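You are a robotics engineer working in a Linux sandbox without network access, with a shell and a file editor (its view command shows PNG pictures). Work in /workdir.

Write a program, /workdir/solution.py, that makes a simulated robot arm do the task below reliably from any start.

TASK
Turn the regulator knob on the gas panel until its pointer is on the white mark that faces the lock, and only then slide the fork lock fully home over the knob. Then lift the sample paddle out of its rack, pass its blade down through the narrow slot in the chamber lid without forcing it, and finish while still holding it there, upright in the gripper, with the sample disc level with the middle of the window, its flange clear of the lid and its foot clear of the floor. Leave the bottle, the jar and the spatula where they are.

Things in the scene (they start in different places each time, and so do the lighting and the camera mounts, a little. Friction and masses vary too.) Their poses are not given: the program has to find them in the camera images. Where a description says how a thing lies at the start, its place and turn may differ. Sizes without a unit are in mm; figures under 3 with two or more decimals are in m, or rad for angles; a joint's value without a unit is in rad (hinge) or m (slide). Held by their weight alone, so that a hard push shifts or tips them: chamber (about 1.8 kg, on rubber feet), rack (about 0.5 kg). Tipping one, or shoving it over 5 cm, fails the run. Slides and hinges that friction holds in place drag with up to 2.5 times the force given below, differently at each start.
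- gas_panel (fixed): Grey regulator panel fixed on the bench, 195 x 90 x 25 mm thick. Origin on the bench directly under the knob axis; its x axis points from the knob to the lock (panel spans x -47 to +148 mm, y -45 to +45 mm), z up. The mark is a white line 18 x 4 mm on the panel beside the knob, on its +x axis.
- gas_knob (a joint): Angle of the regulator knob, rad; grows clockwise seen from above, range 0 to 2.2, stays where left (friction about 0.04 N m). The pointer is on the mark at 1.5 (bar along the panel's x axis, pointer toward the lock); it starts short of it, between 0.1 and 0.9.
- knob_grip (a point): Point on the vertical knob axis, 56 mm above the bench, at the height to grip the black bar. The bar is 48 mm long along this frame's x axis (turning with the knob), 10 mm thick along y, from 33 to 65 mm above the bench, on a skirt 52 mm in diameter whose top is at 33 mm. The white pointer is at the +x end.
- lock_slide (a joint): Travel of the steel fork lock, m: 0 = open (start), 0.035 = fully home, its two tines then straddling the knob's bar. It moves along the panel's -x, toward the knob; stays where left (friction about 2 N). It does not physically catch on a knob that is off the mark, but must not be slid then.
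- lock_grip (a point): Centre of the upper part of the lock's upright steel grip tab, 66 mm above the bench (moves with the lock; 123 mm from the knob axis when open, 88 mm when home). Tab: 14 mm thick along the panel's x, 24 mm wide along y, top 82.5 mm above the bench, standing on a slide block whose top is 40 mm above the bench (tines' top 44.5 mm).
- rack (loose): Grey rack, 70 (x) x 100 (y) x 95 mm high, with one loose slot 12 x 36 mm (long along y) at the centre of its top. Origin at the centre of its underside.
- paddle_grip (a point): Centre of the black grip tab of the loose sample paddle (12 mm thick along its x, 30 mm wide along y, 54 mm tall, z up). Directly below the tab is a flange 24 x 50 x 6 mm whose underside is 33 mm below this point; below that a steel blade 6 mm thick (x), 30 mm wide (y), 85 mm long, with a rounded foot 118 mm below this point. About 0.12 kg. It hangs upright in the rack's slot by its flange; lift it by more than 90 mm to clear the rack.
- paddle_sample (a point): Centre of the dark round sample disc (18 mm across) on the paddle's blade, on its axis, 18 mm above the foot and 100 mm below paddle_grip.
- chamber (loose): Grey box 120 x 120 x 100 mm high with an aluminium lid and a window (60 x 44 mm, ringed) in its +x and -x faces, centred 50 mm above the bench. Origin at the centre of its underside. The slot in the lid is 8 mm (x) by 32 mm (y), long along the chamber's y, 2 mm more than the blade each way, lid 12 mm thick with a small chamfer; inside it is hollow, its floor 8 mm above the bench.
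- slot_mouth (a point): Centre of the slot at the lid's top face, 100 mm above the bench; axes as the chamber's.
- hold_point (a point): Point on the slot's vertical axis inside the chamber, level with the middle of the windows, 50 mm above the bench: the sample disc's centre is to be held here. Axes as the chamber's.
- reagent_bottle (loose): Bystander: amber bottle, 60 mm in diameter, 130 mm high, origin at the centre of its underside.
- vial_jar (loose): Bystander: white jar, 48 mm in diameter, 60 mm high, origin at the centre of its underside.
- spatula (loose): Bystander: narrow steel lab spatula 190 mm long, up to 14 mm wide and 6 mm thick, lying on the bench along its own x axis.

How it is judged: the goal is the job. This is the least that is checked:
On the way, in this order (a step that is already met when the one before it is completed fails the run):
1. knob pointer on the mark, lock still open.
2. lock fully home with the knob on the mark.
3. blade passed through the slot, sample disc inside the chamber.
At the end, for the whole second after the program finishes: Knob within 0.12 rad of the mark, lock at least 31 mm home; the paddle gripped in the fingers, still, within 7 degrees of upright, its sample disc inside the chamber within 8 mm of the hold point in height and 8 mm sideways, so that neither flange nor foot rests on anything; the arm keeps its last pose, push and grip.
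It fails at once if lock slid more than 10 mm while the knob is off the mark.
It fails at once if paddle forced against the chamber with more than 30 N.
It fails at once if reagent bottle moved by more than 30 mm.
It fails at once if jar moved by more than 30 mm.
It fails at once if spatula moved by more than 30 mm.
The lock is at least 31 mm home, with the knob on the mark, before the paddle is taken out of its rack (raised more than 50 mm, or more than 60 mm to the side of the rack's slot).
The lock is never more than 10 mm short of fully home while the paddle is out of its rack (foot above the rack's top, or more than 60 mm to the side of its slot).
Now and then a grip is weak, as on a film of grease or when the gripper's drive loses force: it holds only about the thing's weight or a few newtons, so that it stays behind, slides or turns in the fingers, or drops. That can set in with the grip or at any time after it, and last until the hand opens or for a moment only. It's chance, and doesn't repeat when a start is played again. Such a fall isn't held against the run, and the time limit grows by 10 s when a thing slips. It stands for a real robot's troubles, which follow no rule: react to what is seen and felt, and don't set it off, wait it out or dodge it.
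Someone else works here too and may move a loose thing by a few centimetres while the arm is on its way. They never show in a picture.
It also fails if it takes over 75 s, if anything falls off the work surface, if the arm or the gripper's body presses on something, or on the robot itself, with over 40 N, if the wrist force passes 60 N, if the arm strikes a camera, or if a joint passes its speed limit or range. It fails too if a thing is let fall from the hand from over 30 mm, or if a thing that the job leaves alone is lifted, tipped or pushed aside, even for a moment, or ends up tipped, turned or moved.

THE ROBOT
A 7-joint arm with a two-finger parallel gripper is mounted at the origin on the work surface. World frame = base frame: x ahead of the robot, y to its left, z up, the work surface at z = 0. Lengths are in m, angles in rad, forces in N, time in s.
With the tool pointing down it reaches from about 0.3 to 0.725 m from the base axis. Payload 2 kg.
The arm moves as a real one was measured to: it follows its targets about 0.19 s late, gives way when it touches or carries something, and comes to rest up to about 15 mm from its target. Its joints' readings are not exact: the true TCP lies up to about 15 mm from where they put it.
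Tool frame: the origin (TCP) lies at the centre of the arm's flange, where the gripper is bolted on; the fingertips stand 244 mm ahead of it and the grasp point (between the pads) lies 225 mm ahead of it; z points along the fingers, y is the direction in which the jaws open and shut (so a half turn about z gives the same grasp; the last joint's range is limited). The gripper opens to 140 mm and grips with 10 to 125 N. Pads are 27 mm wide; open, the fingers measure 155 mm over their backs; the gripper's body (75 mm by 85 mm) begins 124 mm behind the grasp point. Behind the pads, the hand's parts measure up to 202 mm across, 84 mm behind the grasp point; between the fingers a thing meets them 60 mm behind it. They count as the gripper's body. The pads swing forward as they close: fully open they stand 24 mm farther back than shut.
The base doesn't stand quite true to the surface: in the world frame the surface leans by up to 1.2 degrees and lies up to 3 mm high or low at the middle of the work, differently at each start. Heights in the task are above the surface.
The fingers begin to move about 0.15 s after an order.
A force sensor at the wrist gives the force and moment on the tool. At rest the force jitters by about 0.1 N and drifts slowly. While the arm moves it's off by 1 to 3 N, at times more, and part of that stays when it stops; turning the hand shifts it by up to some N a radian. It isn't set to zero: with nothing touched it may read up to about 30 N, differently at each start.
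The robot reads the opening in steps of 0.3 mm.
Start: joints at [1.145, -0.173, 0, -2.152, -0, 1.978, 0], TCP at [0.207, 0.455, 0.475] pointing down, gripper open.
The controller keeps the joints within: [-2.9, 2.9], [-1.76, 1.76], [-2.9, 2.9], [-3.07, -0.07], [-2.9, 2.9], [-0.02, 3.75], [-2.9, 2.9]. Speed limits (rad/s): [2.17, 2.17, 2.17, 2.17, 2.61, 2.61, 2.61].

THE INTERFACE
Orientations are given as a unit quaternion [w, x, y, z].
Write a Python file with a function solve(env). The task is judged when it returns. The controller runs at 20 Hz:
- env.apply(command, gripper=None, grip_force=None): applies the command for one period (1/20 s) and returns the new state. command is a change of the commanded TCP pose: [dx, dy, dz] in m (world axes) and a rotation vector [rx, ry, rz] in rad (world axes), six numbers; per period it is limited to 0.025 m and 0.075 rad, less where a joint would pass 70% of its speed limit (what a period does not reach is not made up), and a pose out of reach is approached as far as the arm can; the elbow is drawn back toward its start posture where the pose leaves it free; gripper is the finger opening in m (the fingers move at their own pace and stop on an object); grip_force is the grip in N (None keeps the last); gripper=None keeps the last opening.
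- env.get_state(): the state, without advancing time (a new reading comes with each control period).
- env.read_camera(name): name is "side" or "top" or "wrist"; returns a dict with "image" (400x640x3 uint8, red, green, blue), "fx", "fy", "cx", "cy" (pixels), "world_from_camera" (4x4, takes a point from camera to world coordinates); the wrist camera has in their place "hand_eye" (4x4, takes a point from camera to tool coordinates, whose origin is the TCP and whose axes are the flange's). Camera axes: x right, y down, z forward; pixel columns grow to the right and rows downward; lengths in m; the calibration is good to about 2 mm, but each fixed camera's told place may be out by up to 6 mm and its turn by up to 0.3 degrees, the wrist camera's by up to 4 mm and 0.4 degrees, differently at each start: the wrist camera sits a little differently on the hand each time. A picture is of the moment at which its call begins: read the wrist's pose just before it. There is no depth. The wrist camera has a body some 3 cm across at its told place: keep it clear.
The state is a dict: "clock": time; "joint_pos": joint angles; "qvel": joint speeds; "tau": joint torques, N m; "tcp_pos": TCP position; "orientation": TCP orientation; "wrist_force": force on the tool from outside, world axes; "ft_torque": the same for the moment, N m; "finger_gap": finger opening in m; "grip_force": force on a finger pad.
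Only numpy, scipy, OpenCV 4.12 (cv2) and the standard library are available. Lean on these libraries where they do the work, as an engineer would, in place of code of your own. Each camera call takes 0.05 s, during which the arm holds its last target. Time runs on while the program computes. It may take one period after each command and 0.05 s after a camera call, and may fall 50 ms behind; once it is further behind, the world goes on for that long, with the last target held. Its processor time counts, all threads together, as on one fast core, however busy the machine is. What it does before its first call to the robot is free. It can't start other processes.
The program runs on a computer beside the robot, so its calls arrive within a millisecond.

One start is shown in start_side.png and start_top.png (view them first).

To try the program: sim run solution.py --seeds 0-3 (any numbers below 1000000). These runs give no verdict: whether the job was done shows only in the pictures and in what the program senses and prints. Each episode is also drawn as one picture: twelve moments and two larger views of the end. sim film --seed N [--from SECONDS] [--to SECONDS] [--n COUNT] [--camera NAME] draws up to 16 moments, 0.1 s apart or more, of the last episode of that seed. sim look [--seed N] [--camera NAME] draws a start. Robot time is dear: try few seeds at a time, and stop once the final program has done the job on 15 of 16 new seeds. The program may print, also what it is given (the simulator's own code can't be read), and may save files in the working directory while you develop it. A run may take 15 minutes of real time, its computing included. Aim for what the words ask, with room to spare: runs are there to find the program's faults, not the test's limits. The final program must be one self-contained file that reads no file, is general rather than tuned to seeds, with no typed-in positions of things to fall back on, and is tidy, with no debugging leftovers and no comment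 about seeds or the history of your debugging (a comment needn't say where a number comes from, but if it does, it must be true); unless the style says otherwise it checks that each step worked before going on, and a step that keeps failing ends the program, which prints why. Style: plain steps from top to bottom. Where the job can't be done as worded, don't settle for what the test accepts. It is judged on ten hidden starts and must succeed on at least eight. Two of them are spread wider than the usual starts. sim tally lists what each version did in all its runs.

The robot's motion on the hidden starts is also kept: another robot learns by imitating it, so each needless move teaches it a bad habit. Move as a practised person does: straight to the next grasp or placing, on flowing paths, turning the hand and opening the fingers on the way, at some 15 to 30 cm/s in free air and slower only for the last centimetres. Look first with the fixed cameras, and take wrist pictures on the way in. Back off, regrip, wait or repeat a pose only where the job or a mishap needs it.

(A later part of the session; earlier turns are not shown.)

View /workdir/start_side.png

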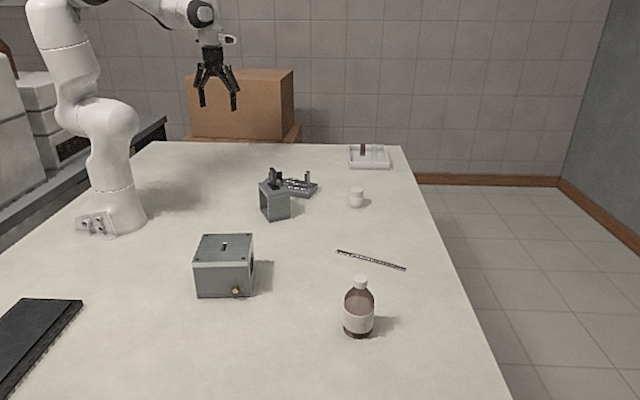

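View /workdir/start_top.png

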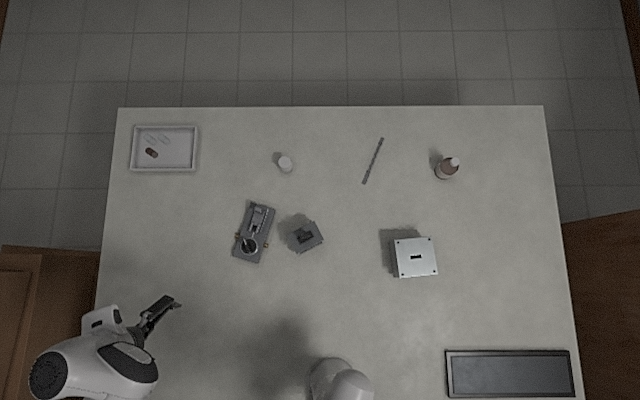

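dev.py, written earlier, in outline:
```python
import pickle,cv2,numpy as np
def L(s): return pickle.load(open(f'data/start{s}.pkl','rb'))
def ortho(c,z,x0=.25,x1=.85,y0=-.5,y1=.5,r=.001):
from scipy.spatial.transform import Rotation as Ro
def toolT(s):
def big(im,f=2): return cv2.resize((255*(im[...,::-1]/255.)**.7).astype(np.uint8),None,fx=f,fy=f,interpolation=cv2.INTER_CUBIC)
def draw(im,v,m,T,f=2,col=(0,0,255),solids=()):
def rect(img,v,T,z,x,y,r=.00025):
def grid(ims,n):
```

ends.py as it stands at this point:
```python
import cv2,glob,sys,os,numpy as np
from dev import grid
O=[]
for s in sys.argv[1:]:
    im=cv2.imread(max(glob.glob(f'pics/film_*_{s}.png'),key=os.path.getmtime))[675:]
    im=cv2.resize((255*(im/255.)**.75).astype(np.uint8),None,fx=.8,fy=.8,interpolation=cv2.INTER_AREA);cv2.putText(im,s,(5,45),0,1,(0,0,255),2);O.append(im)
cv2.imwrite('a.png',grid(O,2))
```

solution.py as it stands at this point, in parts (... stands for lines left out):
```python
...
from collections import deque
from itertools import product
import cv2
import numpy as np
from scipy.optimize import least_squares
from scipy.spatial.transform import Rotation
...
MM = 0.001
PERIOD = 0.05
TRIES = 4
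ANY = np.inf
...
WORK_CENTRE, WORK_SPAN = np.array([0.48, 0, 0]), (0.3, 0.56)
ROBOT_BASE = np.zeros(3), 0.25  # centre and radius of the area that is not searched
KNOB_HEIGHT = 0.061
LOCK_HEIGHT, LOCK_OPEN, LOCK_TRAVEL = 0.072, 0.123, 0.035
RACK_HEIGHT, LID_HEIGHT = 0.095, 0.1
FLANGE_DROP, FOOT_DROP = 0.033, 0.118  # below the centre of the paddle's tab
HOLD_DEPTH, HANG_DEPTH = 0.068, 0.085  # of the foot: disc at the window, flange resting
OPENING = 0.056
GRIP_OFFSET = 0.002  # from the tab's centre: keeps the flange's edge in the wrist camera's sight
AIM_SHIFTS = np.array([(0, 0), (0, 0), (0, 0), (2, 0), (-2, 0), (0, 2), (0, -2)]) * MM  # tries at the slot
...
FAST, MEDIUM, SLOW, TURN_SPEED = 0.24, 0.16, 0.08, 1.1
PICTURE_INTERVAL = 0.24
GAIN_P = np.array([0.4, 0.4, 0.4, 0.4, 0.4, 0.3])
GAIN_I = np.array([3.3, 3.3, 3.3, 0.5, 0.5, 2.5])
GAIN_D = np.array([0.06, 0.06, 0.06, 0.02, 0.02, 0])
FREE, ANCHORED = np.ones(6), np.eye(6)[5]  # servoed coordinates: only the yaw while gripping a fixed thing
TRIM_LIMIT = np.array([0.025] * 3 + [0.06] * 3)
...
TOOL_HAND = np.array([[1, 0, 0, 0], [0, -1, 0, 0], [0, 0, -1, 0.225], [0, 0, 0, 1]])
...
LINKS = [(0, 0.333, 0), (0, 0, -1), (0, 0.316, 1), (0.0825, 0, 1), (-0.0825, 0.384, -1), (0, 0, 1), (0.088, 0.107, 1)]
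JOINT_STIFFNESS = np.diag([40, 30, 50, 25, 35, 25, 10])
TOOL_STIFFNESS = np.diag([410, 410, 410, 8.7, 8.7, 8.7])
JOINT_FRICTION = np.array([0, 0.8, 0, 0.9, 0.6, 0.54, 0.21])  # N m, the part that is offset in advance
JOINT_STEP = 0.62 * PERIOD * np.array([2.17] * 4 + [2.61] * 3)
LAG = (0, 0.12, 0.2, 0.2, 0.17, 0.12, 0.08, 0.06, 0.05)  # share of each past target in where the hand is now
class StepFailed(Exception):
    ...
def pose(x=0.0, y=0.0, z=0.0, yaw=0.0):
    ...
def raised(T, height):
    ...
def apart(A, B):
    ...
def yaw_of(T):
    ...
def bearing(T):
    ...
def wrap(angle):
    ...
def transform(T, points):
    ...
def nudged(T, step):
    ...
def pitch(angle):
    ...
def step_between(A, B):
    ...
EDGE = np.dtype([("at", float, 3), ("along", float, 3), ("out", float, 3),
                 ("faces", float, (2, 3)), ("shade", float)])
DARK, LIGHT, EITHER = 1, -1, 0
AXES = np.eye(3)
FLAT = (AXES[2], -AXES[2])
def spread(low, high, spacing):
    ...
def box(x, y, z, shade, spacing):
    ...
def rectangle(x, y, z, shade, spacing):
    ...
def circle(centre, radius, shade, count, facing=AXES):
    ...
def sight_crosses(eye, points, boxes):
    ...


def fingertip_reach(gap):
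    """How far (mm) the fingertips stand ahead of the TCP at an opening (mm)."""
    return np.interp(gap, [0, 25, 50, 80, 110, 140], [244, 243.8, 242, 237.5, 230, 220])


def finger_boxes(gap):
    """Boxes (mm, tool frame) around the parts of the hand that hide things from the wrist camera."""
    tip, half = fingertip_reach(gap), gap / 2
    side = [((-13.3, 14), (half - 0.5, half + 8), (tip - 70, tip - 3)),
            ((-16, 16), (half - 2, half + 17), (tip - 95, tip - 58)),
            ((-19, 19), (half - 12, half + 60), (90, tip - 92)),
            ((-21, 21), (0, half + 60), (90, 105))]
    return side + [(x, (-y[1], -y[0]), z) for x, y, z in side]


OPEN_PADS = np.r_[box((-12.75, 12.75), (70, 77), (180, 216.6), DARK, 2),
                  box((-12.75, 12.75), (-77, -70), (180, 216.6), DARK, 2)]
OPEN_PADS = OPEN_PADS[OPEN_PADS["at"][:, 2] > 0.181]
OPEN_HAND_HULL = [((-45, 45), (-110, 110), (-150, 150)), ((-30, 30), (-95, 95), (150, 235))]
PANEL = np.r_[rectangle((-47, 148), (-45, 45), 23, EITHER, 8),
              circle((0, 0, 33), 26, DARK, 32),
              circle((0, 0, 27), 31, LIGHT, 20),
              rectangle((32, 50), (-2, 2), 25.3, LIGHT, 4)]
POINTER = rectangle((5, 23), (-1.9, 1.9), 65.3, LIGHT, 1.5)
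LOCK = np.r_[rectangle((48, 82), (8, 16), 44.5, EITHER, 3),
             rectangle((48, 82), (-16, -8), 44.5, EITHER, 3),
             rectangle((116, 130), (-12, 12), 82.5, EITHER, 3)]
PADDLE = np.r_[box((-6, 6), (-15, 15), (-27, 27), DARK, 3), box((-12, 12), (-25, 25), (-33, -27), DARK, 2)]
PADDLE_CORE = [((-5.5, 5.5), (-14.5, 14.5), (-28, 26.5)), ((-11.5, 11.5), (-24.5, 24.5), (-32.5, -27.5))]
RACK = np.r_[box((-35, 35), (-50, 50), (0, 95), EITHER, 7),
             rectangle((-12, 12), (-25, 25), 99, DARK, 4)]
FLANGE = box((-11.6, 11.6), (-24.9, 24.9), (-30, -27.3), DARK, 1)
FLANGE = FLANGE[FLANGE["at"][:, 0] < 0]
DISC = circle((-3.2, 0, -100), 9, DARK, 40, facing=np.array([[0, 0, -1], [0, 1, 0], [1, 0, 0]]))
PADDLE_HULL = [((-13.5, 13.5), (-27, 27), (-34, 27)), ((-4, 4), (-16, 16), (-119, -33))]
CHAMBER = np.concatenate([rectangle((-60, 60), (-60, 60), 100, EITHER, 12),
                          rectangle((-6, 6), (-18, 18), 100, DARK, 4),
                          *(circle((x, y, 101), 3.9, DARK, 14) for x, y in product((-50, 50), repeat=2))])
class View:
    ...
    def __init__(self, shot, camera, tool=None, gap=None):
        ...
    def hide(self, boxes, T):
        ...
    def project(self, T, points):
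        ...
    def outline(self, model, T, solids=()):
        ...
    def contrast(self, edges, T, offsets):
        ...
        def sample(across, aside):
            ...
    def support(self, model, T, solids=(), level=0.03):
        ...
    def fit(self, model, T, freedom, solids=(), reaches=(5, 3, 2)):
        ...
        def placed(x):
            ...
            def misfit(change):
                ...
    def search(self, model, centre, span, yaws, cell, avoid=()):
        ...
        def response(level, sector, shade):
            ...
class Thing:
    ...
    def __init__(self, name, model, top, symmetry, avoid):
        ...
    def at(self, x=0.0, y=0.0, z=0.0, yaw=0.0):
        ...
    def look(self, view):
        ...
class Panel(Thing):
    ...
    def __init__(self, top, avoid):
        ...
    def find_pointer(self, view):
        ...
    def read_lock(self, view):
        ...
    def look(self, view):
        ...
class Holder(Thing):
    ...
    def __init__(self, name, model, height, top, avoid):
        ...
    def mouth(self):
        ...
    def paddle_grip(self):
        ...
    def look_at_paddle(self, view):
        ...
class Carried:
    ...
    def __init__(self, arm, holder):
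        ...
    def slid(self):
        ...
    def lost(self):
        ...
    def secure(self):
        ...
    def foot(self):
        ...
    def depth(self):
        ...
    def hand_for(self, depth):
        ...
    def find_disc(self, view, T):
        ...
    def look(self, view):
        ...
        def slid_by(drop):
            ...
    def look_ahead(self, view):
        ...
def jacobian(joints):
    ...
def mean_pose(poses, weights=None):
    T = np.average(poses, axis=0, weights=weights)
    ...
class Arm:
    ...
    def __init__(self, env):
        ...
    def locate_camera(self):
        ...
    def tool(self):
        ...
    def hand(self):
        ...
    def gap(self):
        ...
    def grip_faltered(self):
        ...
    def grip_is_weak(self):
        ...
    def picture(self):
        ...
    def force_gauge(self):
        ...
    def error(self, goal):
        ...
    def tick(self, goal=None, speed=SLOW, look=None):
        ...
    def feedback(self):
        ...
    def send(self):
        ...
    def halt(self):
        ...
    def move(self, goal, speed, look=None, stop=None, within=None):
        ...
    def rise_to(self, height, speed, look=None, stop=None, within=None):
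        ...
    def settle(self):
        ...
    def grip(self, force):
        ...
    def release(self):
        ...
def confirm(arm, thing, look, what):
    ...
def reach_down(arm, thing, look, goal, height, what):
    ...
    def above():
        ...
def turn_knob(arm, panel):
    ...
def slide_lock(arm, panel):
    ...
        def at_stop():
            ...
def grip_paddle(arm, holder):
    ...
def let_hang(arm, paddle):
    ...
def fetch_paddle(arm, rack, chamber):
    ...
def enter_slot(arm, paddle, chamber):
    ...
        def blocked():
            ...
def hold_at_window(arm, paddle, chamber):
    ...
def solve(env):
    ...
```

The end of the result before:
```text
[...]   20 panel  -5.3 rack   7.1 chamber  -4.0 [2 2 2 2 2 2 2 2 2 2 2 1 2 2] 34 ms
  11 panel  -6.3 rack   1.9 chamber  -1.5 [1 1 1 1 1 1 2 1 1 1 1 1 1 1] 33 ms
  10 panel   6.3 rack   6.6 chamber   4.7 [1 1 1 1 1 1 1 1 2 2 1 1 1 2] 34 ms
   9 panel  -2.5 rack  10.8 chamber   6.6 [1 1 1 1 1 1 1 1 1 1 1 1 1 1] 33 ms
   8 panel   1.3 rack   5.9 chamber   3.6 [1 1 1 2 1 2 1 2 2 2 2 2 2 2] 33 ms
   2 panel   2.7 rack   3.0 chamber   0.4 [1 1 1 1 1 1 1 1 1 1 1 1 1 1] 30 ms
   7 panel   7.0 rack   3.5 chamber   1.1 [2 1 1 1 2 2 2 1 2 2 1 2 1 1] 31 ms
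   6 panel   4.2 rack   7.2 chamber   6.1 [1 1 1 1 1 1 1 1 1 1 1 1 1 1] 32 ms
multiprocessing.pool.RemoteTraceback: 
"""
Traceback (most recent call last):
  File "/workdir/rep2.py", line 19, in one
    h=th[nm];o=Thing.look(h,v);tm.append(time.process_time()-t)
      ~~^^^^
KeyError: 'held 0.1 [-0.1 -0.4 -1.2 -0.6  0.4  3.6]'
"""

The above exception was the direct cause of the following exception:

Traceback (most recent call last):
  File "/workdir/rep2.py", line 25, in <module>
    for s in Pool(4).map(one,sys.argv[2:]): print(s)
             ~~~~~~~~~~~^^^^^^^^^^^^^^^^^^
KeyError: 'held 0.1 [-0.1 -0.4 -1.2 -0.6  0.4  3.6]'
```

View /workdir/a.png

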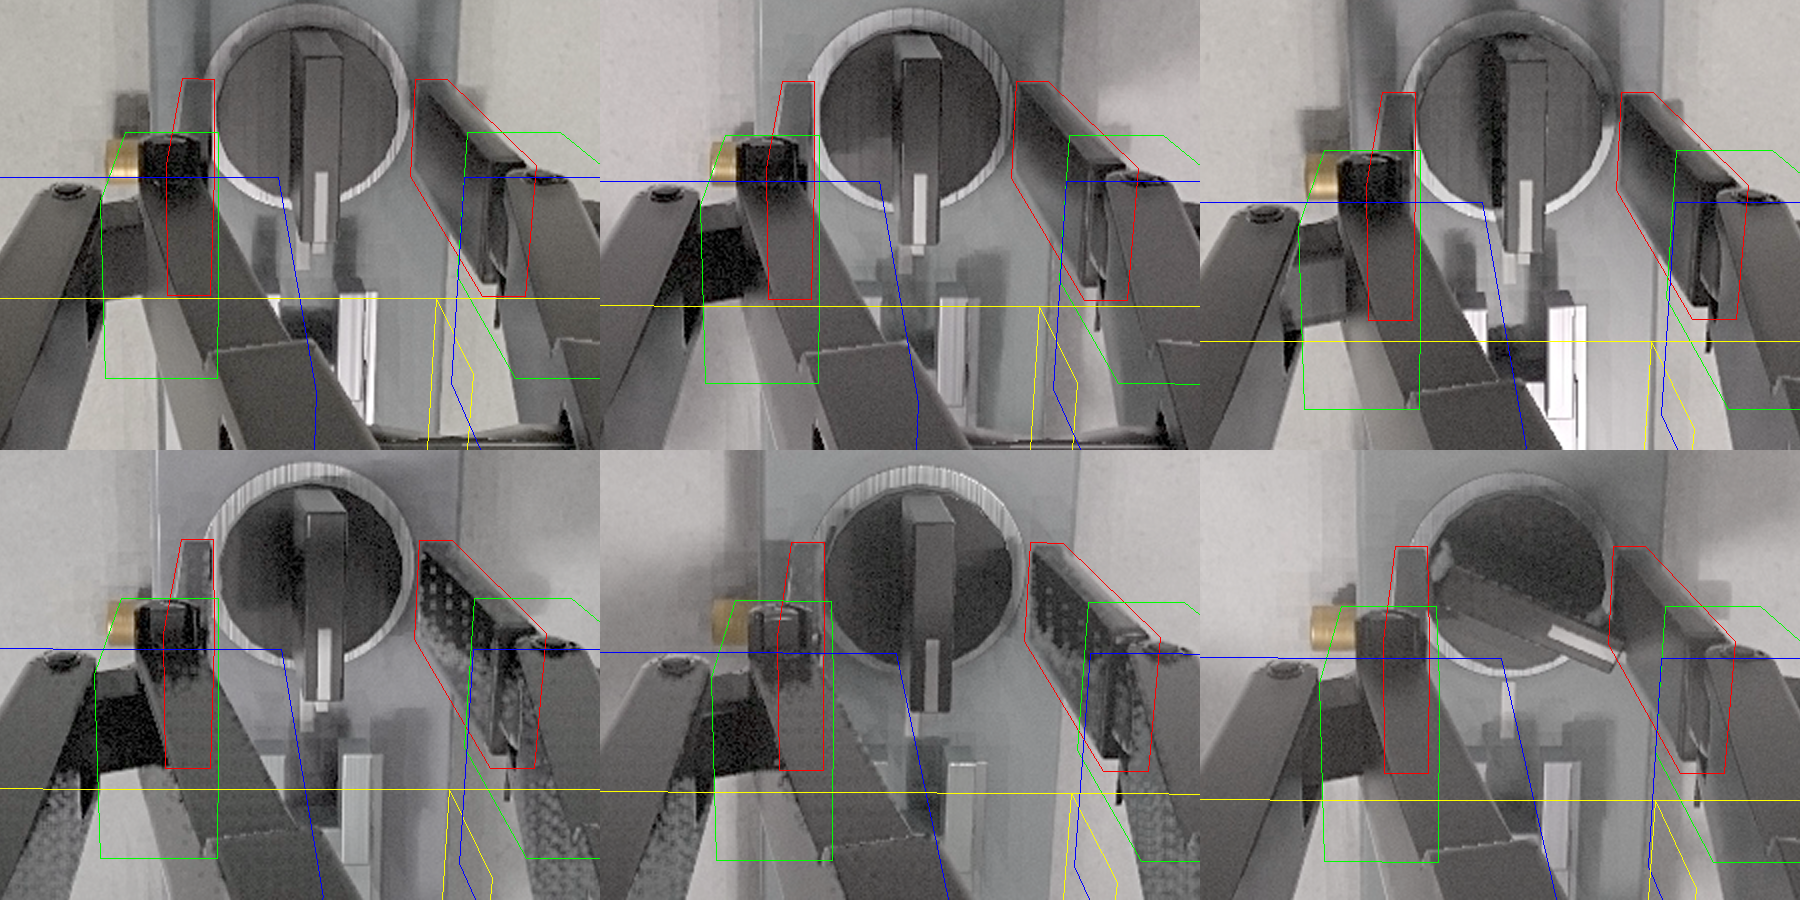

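```bash
cd /workdir && sed -i 's/((-19, 19), (half - 12, half + 60)/((-19, 19), (half - 10, half + 60)/' solution.py && cat > mg.py <<'P'
from dev import *
from solution import *
import sys
for sd in sys.argv[1:]:
    r=RUN(sd);ts=r['pics'][0][2];top=View(ts,ts['world_from_camera']);top.hide(OPEN_HAND_HULL,toolT(r['pics'][0][1]))
    p=Panel(top,[ROBOT_BASE]);ch=Holder('chamber',CHAMBER,LID_HEIGHT,top,[ROBOT_BASE,p.footprint]);rk=Holder('rack',RACK,RACK_HEIGHT,top,[ROBOT_BASE,p.footprint,ch.footprint])
    sh=r['pics'][1][2];v=View(sh,sh['hand_eye']);pads=v.support(OPEN_PADS,v.fit(OPEN_PADS, pose(), [0.003] * 6, reaches=(16, 8, 4, 2)))
    fl=[];fn=[];cs=[];cn=[];ps=[];rs=[];dm=[]
    for i,nm,ok,T in r['ev']:
        n,st,shot=r['pics'][i];tool=toolT(st);v=View(shot,tool@r['he'],tool,st['finger_gap'])
        held=[e for e in r['ev'] if e[0]==i and e[2] is None]
        if ok is None:
            U=tool@TOOL_HAND@T;fl.append(v.support(FLANGE,U));fn.append(len(v.outline(FLANGE,U)))
            if int(nm.split()[1][1:])<0: dm.append(Carried.find_disc(None,v,U) is not None)
        elif nm=='chamber' and held and ok: v.hide(PADDLE_HULL,tool@TOOL_HAND@held[0][3]);cs.append(v.support(CHAMBER,T));cn.append(len(v.outline(CHAMBER,T))/len(CHAMBER))
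        elif nm=='rack' and not held and ok:
            rk.T=T;U=v.fit(PADDLE,raised(rk.mouth(),FLANGE_DROP),(0.002, 0.002, 0, 0, 0, 0.05), PADDLE_CORE, (7, 4, 2));ps.append(v.support(PADDLE,U,PADDLE_CORE));rs.append(v.support(RACK,T))
    print('%4s top(.5) %s pads(.6) %.2f flange(.4) %.2f n(10) %d chamber(.48) %.2f frac(.25) %.2f rack(.48) %.2f paddle(.42) %.2f disc %d/%d'%(sd,np.round([top.support(t.model,t.T) for t in (p,ch,rk)],2),pads,min(fl),min(fn),min(cs or [9]),min(cn or [9]),min(rs[-4:]),min(ps[-3:]),sum(dm),len(dm)))
P
export OMP_NUM_THREADS=1 OPENBLAS_NUM_THREADS=1; S="115 102 3 12 13 15 16 17 18 19 11 10 9 8 2"; python3 mg.py $S; python3 rep2.py solution $S | grep '^('
```

```text
 115 top(.5) [0.89 0.95 0.43] pads(.6) 0.97 flange(.4) 0.87 n(10) 69 chamber(.48) 0.85 frac(.25) 0.36 rack(.48) 0.64 paddle(.42) 0.64 disc 8/11
 102 top(.5) [0.76 0.99 0.54] pads(.6) 0.96 flange(.4) 0.87 n(10) 70 chamber(.48) 0.85 frac(.25) 0.38 rack(.48) 0.68 paddle(.42) 0.68 disc 10/14
   3 top(.5) [0.89 0.92 0.6 ] pads(.6) 0.97 flange(.4) 0.89 n(10) 70 chamber(.48) 0.81 frac(.25) 0.42 rack(.48) 0.69 paddle(.42) 0.65 disc 10/11
  12 top(.5) [0.78 0.99 0.59] pads(.6) 0.95 flange(.4) 0.92 n(10) 70 chamber(.48) 0.91 frac(.25) 0.44 rack(.48) 0.71 paddle(.42) 0.65 disc 7/9
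  13 top(.5) [0.92 0.92 0.61] pads(.6) 0.97 flange(.4) 0.92 n(10) 67 chamber(.48) 0.80 frac(.25) 0.44 rack(.48) 0.75 paddle(.42) 0.71 disc 9/9
  15 top(.5) [0.83 0.95 0.71] pads(.6) 0.97 flange(.4) 0.77 n(10) 69 chamber(.48) 0.73 frac(.25) 0.42 rack(.48) 0.74 paddle(.42) 0.68 disc 8/11
  16 top(.5) [0.77 0.98 0.36] pads(.6) 0.96 flange(.4) 0.93 n(10) 70 chamber(.48) 0.82 frac(.25) 0.43 rack(.48) 0.67 paddle(.42) 0.69 disc 14/14
  17 top(.5) [0.86 0.92 0.53] pads(.6) 0.96 flange(.4) 0.93 n(10) 70 chamber(.48) 0.84 frac(.25) 0.42 rack(.48) 0.78 paddle(.42) 0.72 disc 11/11
  18 top(.5) [0.84 0.95 0.65] pads(.6) 0.96 flange(.4) 0.91 n(10) 69 chamber(.48) 0.82 frac(.25) 0.33 rack(.48) 0.64 paddle(.42) 0.61 disc 9/9
  19 top(.5) [0.8  0.95 0.54] pads(.6) 0.96 flange(.4) 0.93 n(10) 70 chamber(.48) 0.64 frac(.25) 0.43 rack(.48) 0.71 paddle(.42) 0.69 disc 12/12
  11 top(.5) [0.85 0.96 0.55] pads(.6) 0.95 flange(.4) 0.75 n(10) 50 chamber(.48) 0.77 frac(.25) 0.44 rack(.48) 0.66 paddle(.42) 0.70 disc 16/16
  10 top(.5) [0.85 0.98 0.66] pads(.6) 0.96 flange(.4) 0.87 n(10) 67 chamber(.48) 0.81 frac(.25) 0.21 rack(.48) 0.57 paddle(.42) 0.65 disc 10/10
   9 top(.5) [0.89 0.94 0.63] pads(.6) 0.97 flange(.4) 0.92 n(10) 64 chamber(.48) 0.82 frac(.25) 0.42 rack(.48) 0.63 paddle(.42) 0.71 disc 13/13
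   8 top(.5) [0.92 0.96 0.84] pads(.6) 0.81 flange(.4) 0.88 n(10) 67 chamber(.48) 0.82 frac(.25) 0.38 rack(.48) 0.67 paddle(.42) 0.73 disc 14/14
   2 top(.5) [0.87 0.93 0.69] pads(.6) 0.96 flange(.4) 0.93 n(10) 65 chamber(.48) 0.79 frac(.25) 0.42 rack(.48) 0.75 paddle(.42) 0.79 disc 8/9
('115', {'gas panel': [12, 0], 'chamber': [0, 0], 'rack': [0, 0]}, 29)
('102', {'gas panel': [2, 0], 'chamber': [0, 0], 'rack': [3, 0]}, 27)
('3', {'gas panel': [1, 0], 'chamber': [1, 0], 'rack': [1, 0]}, 27)
('12', {'gas panel': [2, 0], 'chamber': [1, 0], 'rack': [2, 0]}, 27)
('13', {'gas panel': [9, 0], 'chamber': [1, 0], 'rack': [0, 0]}, 29)
('15', {'gas panel': [1, 0], 'chamber': [7, 0], 'rack': [3, 0]}, 35)
('16', {'gas panel': [3, 0], 'chamber': [1, 0], 'rack': [21, 0]}, 27)
('17', {'gas panel': [2, 0], 'chamber': [0, 0], 'rack': [1, 0]}, 30)
('18', {'gas panel': [1, 0], 'chamber': [2, 0], 'rack': [3, 0]}, 31)
('19', {'gas panel': [2, 0], 'chamber': [0, 0], 'rack': [20, 0]}, 30)
('11', {'gas panel': [2, 0], 'chamber': [1, 0], 'rack': [3, 0]}, 38)
('10', {'gas panel': [2, 0], 'chamber': [0, 3], 'rack': [22, 0]}, 31)
('9', {'gas panel': [1, 0], 'chamber': [4, 0], 'rack': [4, 0]}, 27)
('8', {'gas panel': [2, 0], 'chamber': [1, 0], 'rack': [10, 0]}, 28)
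('2', {'gas panel': [2, 0], 'chamber': [1, 0], 'rack': [3, 0]}, 25)
```

```bash
cd /workdir && export OMP_NUM_THREADS=1 OPENBLAS_NUM_THREADS=1; python3 rep2.py solution 10 15 115| grep -e chamber -e panel; python3 - <<'P'
from dev import *
from solution import *
print(L(0).keys())
for sd in list(range(24))+['115','102']:
    if isinstance(sd,str): r=RUN(sd);ts=r['pics'][0][2]
    else: ts=L(sd)['top']
    top=View(ts,ts['world_from_camera']);top.hide(OPEN_HAND_HULL,toolT(RUN(102)['pics'][0][1]) if sd==0 else tool);tool=toolT(RUN(102)['pics'][0][1]) if sd==0 else tool
    p=Panel(top,[ROBOT_BASE]);ch=Holder('chamber',CHAMBER,LID_HEIGHT,top,[ROBOT_BASE,p.footprint]);rk=Holder('rack',RACK,RACK_HEIGHT,top,[ROBOT_BASE,p.footprint,ch.footprint])
    print(sd,np.round([top.support(t.model,t.T) for t in (p,ch,rk)],2),end='; ')
P
```

```text
115 gas panel 1.01 True True pos [516. 212.  -2.] d [-2. -5.  5.] sup 0.65 old 0.65 50 hand [239. 431. 234.]
115 gas panel 1.26 True True pos [513. 214.   6.] d [-5. -2. 11.] sup 0.65 old 0.52 101 hand [283. 391. 212.]
10 chamber 13.73 True False pos [ 546. -260.    0.] d [-7. 23. -0.] sup 0.22 old 0.80 26 hand [ 465. -156.  268.]
15 gas panel 1.52 False True pos [395. 259.  -3.] d [-3. -1.  3.] sup 0.49 old 0.39 124 hand [302. 349. 167.]
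15 gas panel 1.77 False True pos [394. 259.  -2.] d [-4. -2.  4.] sup 0.55 old 0.27 102 hand [333. 308. 139.]
15 gas panel 1.87 False True pos [394. 259.  -2.] d [-4. -2.  4.] sup 0.57 old 0.27 103 hand [347. 292. 126.]
15 chamber 14.57 True True pos [506.  73.  -4.] d [ 1. -1. -4.] sup 0.83 old 0.73 53 hand [ 445. -155.  259.]
('10', {'gas panel': [2, 0], 'chamber': [0, 3], 'rack': [22, 0]}, 32)
('15', {'gas panel': [1, 0], 'chamber': [7, 0], 'rack': [3, 0]}, 32)
('115', {'gas panel': [12, 0], 'chamber': [0, 0], 'rack': [0, 0]}, 33)
dict_keys(['top', 'side', 'wrist', 'state'])
0 [0.93 0.97 0.93]; 1 [0.88 0.97 0.95]; 2 [0.87 0.93 0.95]; 3 [0.89 0.92 0.93]; 4 [0.89 0.94 0.92]; 5 [0.92 0.96 0.94]; 6 [0.87 0.95 0.92]; 7 [0.85 0.93 0.96]; 8 [0.92 0.96 0.9 ]; 9 [0.89 0.93 0.87]; 10 [0.85 0.98 0.94]; 11 [0.84 0.96 0.96]; 12 [0.78 0.99 0.94]; 13 [0.92 0.92 0.92]; 14 [0.79 0.91 0.96]; 15 [0.82 0.95 0.92]; 16 [0.76 0.98 0.9 ]; 17 [0.87 0.92 0.94]; 18 [0.84 0.94 0.97]; 19 [0.8  0.95 0.97]; 20 [0.87 0.96 0.95]; 21 [0.82 0.88 0.96]; 22 [0.86 0.93 0.92]; 23 [0.85 0.99 0.98]; 115 [0.89 0.95 0.8 ]; 102 [0.76 0.99 0.95];
```

```bash
cd /workdir && grep -n -A8 'def finger_boxes' solution.py; md5sum solution.py; sim run solution.py --seeds 200-203 | tee -a final.log | grep -v -e printed -e drawn | sed 's/(forces smoothed.*limit)//'
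```

```text
161:def finger_boxes(gap):
162-    """Boxes (mm, tool frame) around the parts of the hand that hide things from the wrist camera."""
163-    tip, half = fingertip_reach(gap), gap / 2
164-    side = [((-13.3, 14), (half - 0.5, half + 8), (tip - 70, tip - 3)),
165-            ((-16, 16), (half - 2, half + 17), (tip - 95, tip - 58)),
166-            ((-19, 19), (half - 10, half + 60), (90, tip - 92)),
167-            ((-21, 21), (0, half + 60), (90, 105))]
168-    return side + [(x, (-y[1], -y[0]), z) for x, y, z in side]
169-
ffa66e40a7121cea422bf576789af302  solution.py
seed 200: ran (20.01 s, 0.46 s of it while the program computed)
  peaks : {'wrist_N': 14.91, 'joint_speed': 0.42}
    knob +0.018 rad from the mark
    lock 36.0 mm home, knob +0.027 rad from the mark
    holding the disc -0.3 mm from the window's middle
seed 201: ran (19.58 s, 0.53 s of it while the program computed)
  peaks : {'wrist_N': 14.66, 'joint_speed': 0.42}
    knob -0.004 rad from the mark
    lock 36.0 mm home, knob +0.006 rad from the mark
    holding the disc -0.1 mm from the window's middle
seed 202: ran (18.62 s, 0.47 s of it while the program computed)
  peaks : {'wrist_N': 14.64, 'joint_speed': 0.42}
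    knob +0.013 rad from the mark
    lock 35.5 mm home, knob +0.009 rad from the mark
    holding the disc +0.1 mm from the window's middle
seed 203: ran (20.39 s, 0.44 s of it while the program computed)
  peaks : {'wrist_N': 14.87, 'joint_speed': 0.42}; upsets: ['chamber was moved 23 mm at 2.3 s']
    knob +0.005 rad from the mark
    lock 35.5 mm home, knob +0.006 rad from the mark
    holding the disc -0.1 mm from the window's middle
4 run
```

```bash
cd /workdir && sim run solution.py --seeds 204-207 | tee -a final.log | grep -v -e printed -e drawn | sed 's/(forces smoothed.*limit)//'
```

```text
seed 204: ran (19.66 s, 0.46 s of it while the program computed)
  peaks : {'wrist_N': 10.86, 'joint_speed': 0.41}
    knob +0.008 rad from the mark
    lock 36.0 mm home, knob +0.019 rad from the mark
    holding the disc -0.1 mm from the window's middle
seed 205: ran (20.22 s, 0.47 s of it while the program computed)
  peaks : {'wrist_N': 15.29, 'joint_speed': 0.41}; upsets: ['chamber was moved 21 mm at 10.1 s']
    knob +0.004 rad from the mark
    lock 36.0 mm home, knob +0.019 rad from the mark
    holding the disc -0.1 mm from the window's middle
seed 206: ran (19.13 s, 0.48 s of it while the program computed)
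  peaks : {'wrist_N': 15.77, 'joint_speed': 0.42}
    knob +0.016 rad from the mark
    lock 36.0 mm home, knob +0.018 rad from the mark
    holding the disc -0.1 mm from the window's middle
seed 207: ran (19.51 s, 0.46 s of it while the program computed)
  peaks : {'wrist_N': 14.81, 'joint_speed': 0.42}; upsets: ['chamber was moved 16 mm at 14.5 s']
    knob +0.004 rad from the mark
    lock 35.5 mm home, knob +0.012 rad from the mark
    holding the disc -0.1 mm from the window's middle
4 run
```

```bash
cd /workdir && sim run solution.py --seeds 208-211 | tee -a final.log | grep -v -e printed -e drawn | sed 's/(forces smoothed.*limit)//'; python3 ends.py $(seq 200 207)
```

View /workdir/a.png

```text
seed 208: ran (18.17 s, 0.47 s of it while the program computed)
  peaks : {'wrist_N': 16.58, 'joint_speed': 0.42}
    knob +0.001 rad from the mark
    lock 36.0 mm home, knob +0.004 rad from the mark
    holding the disc -0.4 mm from the window's middle
seed 209: ran (19.17 s, 0.47 s of it while the program computed)
  peaks : {'wrist_N': 13.05, 'joint_speed': 0.41}
    knob +0.015 rad from the mark
    lock 35.5 mm home, knob +0.022 rad from the mark
    holding the disc -0.1 mm from the window's middle
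seed 210: ran (20.37 s, 0.52 s of it while the program computed)
  peaks : {'wrist_N': 14.58, 'joint_speed': 0.47}; upsets: ['chamber was moved 23 mm at 14.9 s']
    knob +0.018 rad from the mark
    lock 35.5 mm home, knob +0.028 rad from the mark
    the foot met the lid, or the chamber moved: aiming again
    holding the disc -0.5 mm from the window's middle
seed 211: ran (18.21 s, 0.46 s of it while the program computed)
  peaks : {'wrist_N': 15.84, 'joint_speed': 0.41}; upsets: ['chamber was moved 22 mm at 9.6 s']
    knob +0.002 rad from the mark
    lock 36.0 mm home, knob -0.000 rad from the mark
    holding the disc -0.4 mm from the window's middle
4 run
```

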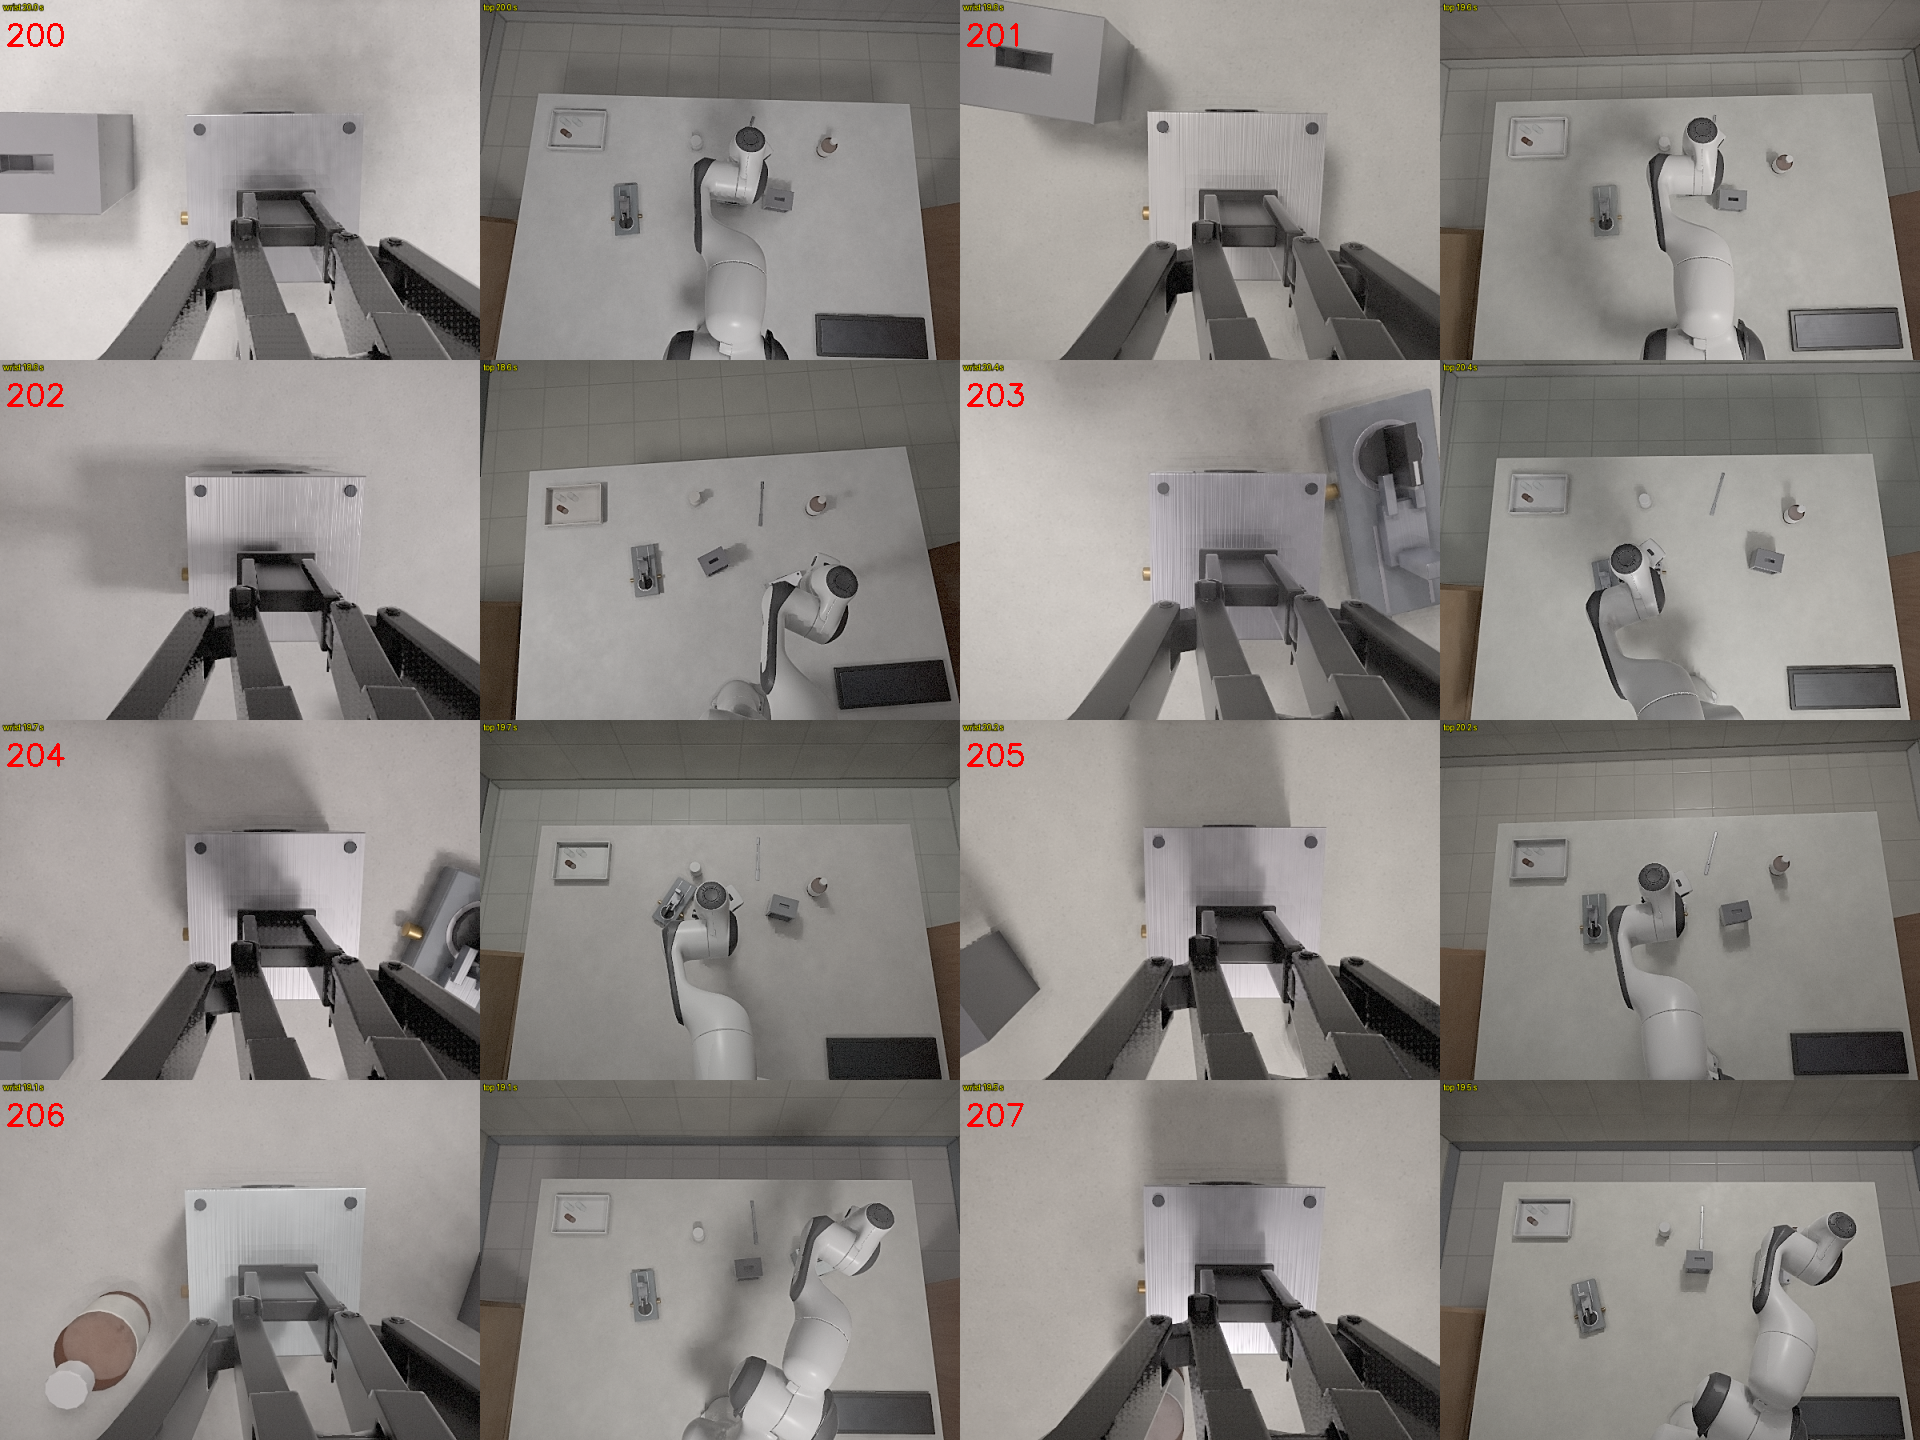

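```bash
cd /workdir && sim run solution.py --seeds 212-215 | tee -a final.log | grep -v -e printed -e drawn | sed 's/(forces smoothed.*limit)//'; python3 ends.py $(seq 208 215); md5sum solution.py; sim tally | tail -30
```

View /workdir/a.png

```text
seed 212: ran (19.25 s, 0.5 s of it while the program computed)
  peaks : {'wrist_N': 15.86, 'joint_speed': 0.42}
    knob +0.018 rad from the mark
    lock 36.0 mm home, knob +0.009 rad from the mark
    holding the disc +0.2 mm from the window's middle
seed 213: ran (19.79 s, 0.44 s of it while the program computed)
  peaks : {'wrist_N': 15.77, 'joint_speed': 0.46}
    knob +0.009 rad from the mark
    lock 36.0 mm home, knob +0.003 rad from the mark
    holding the disc -0.1 mm from the window's middle
seed 214: ran (18.24 s, 0.44 s of it while the program computed)
  peaks : {'wrist_N': 16.95, 'joint_speed': 0.41}; upsets: ['chamber was moved 24 mm at 10.5 s']
    knob +0.004 rad from the mark
    lock 35.0 mm home, knob -0.019 rad from the mark
    holding the disc -0.3 mm from the window's middle
seed 215: ran (21.23 s, 0.48 s of it while the program computed)
  peaks : {'wrist_N': 16.34, 'joint_speed': 0.42}; upsets: ['chamber was moved 25 mm at 2.4 s']
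    knob +0.052 rad from the mark
    lock 35.0 mm home, knob -0.003 rad from the mark
    holding the disc -0.2 mm from the window's middle
4 run
ffa66e40a7121cea422bf576789af302  solution.py
versions 1-6: 34 runs
version 7, logged.py: 2 runs, on seeds 6-7; peak wrist force 10 N, highest fall 0 mm, largest shift of a thing to be left alone 0 mm
version 8, logged.py: 6 runs, on seeds 2-3,8-11; peak wrist force 21 N, highest fall 38 mm, largest shift of a thing to be left alone 0 mm
version 9, logged.py: 8 runs, on seeds 3,12-18; peak wrist force 15 N, highest fall 0 mm, largest shift of a thing to be left alone 0 mm
version 10, logged.py: 1 runs, on seeds 14; peak wrist force 16 N, highest fall 15 mm, largest shift of a thing to be left alone 0 mm
version 11, logged.py: 1 runs, on seeds 19; peak wrist force 12 N, highest fall 0 mm, largest shift of a thing to be left alone 0 mm
version 12, logged.py: 1 runs, on seeds 14; peak wrist force 16 N, highest fall 25 mm, largest shift of a thing to be left alone 0 mm
version 13, logged.py: 1 runs, on seeds 20; peak wrist force 16 N, highest fall 62 mm, largest shift of a thing to be left alone 0 mm
version 14, solution.py: 4 runs, on seeds 100-103; peak wrist force 16 N, highest fall 0 mm, largest shift of a thing to be left alone 0 mm
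version 15, logged.py: 1 runs, on seeds 102; peak wrist force 15 N, highest fall 0 mm, largest shift of a thing to be left alone 0 mm
version 16, solution.py: 12 runs, on seeds 104-115; peak wrist force 17 N, highest fall 0 mm, largest shift of a thing to be left alone 0 mm
version 17, logged.py: 1 runs, on seeds 115; peak wrist force 16 N, highest fall 0 mm, largest shift of a thing to be left alone 0 mm
version 18, solution.py as it stands: 16 runs, on seeds 200-215; peak wrist force 17 N, highest fall 0 mm, largest shift of a thing to be left alone 0 mm
```

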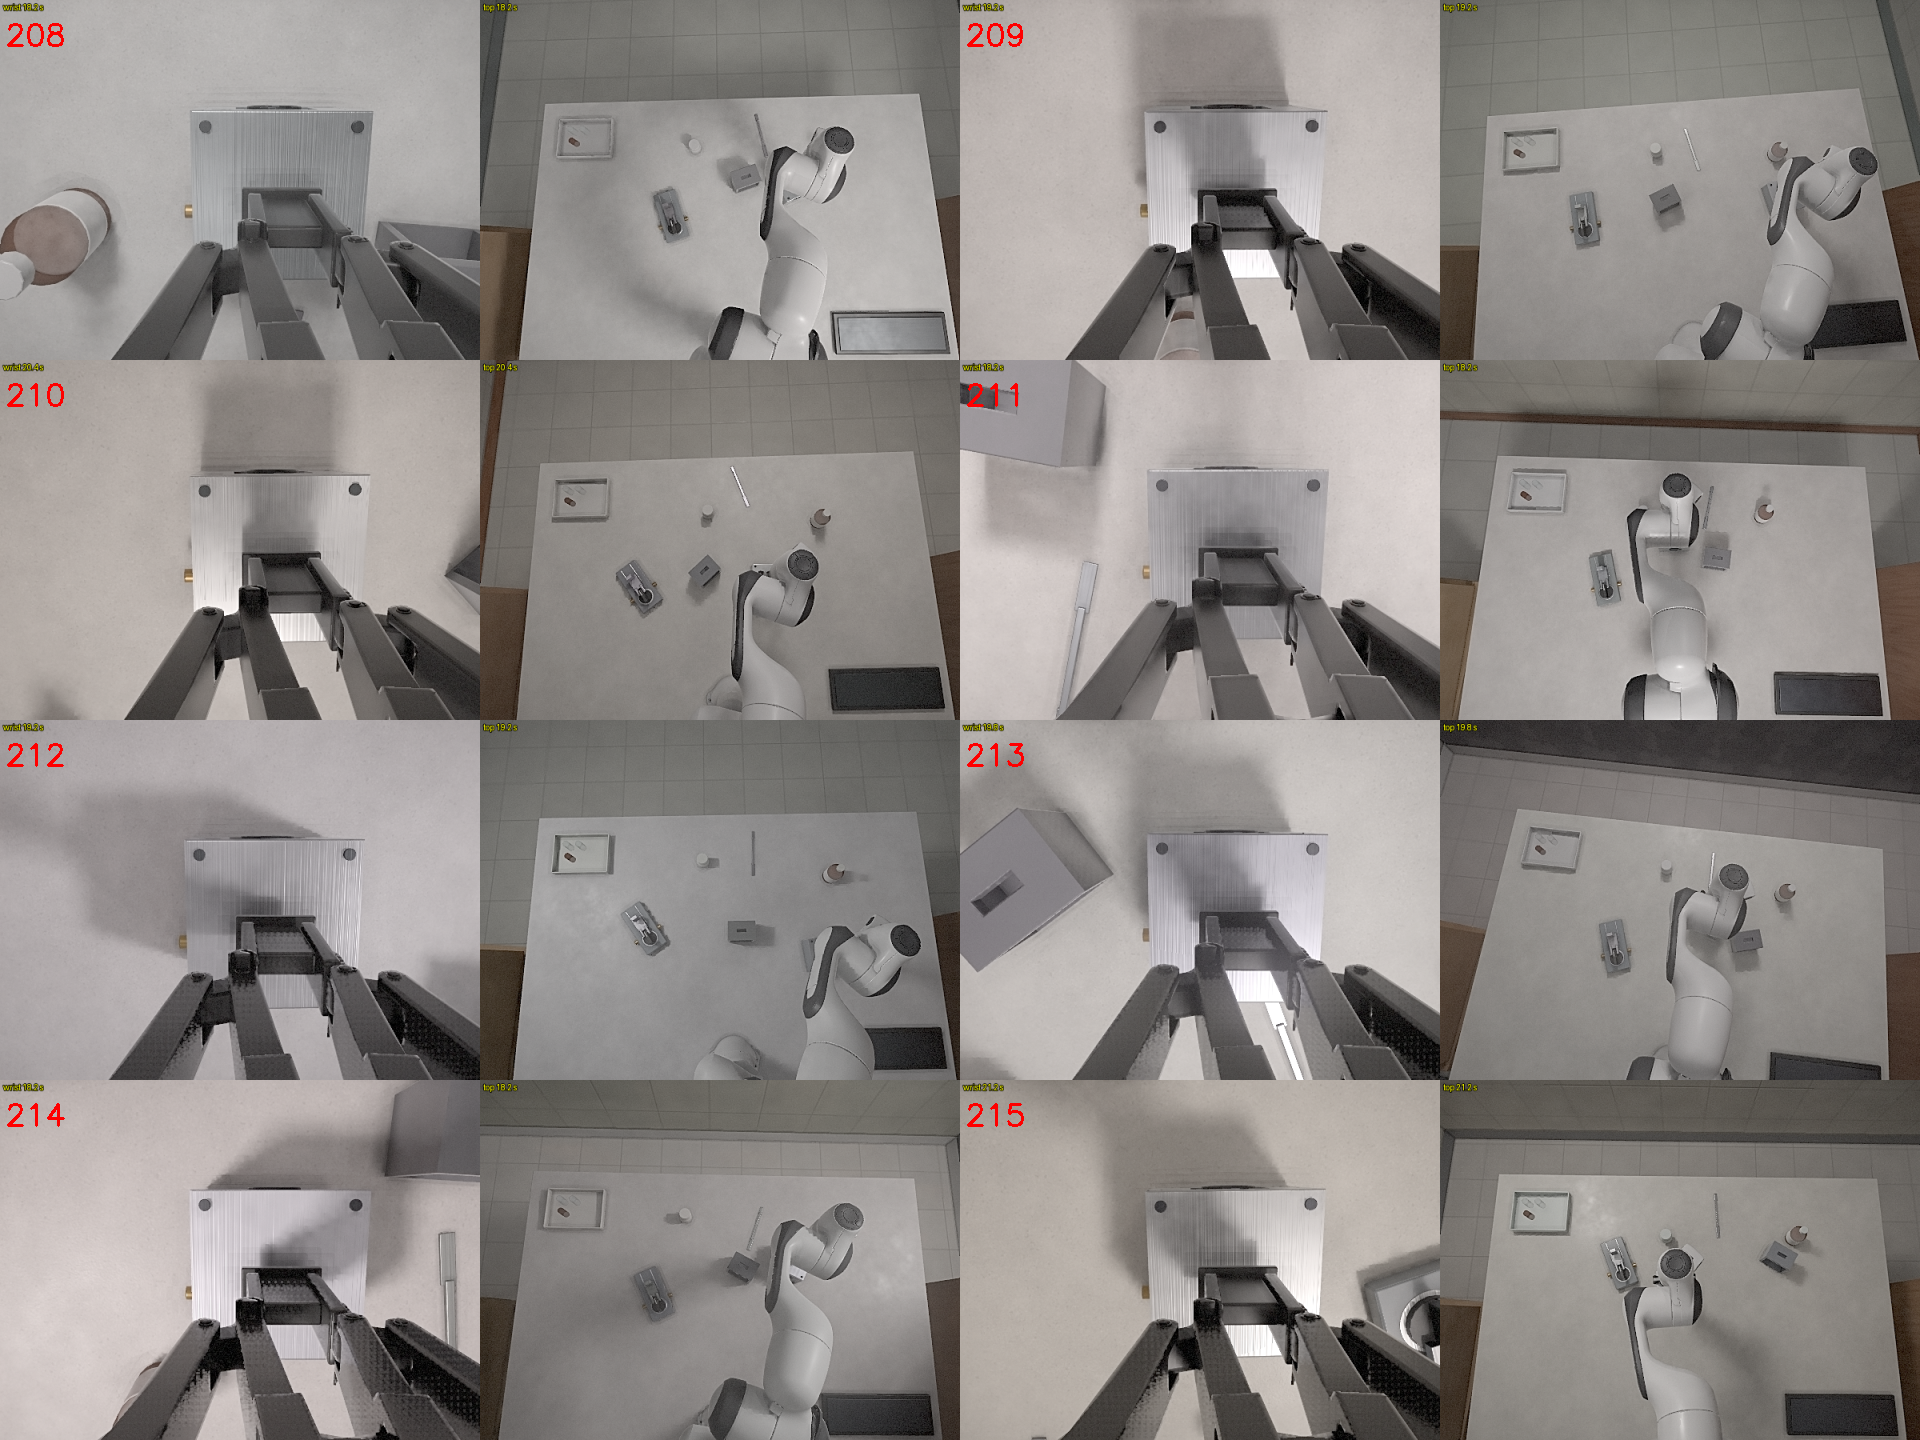

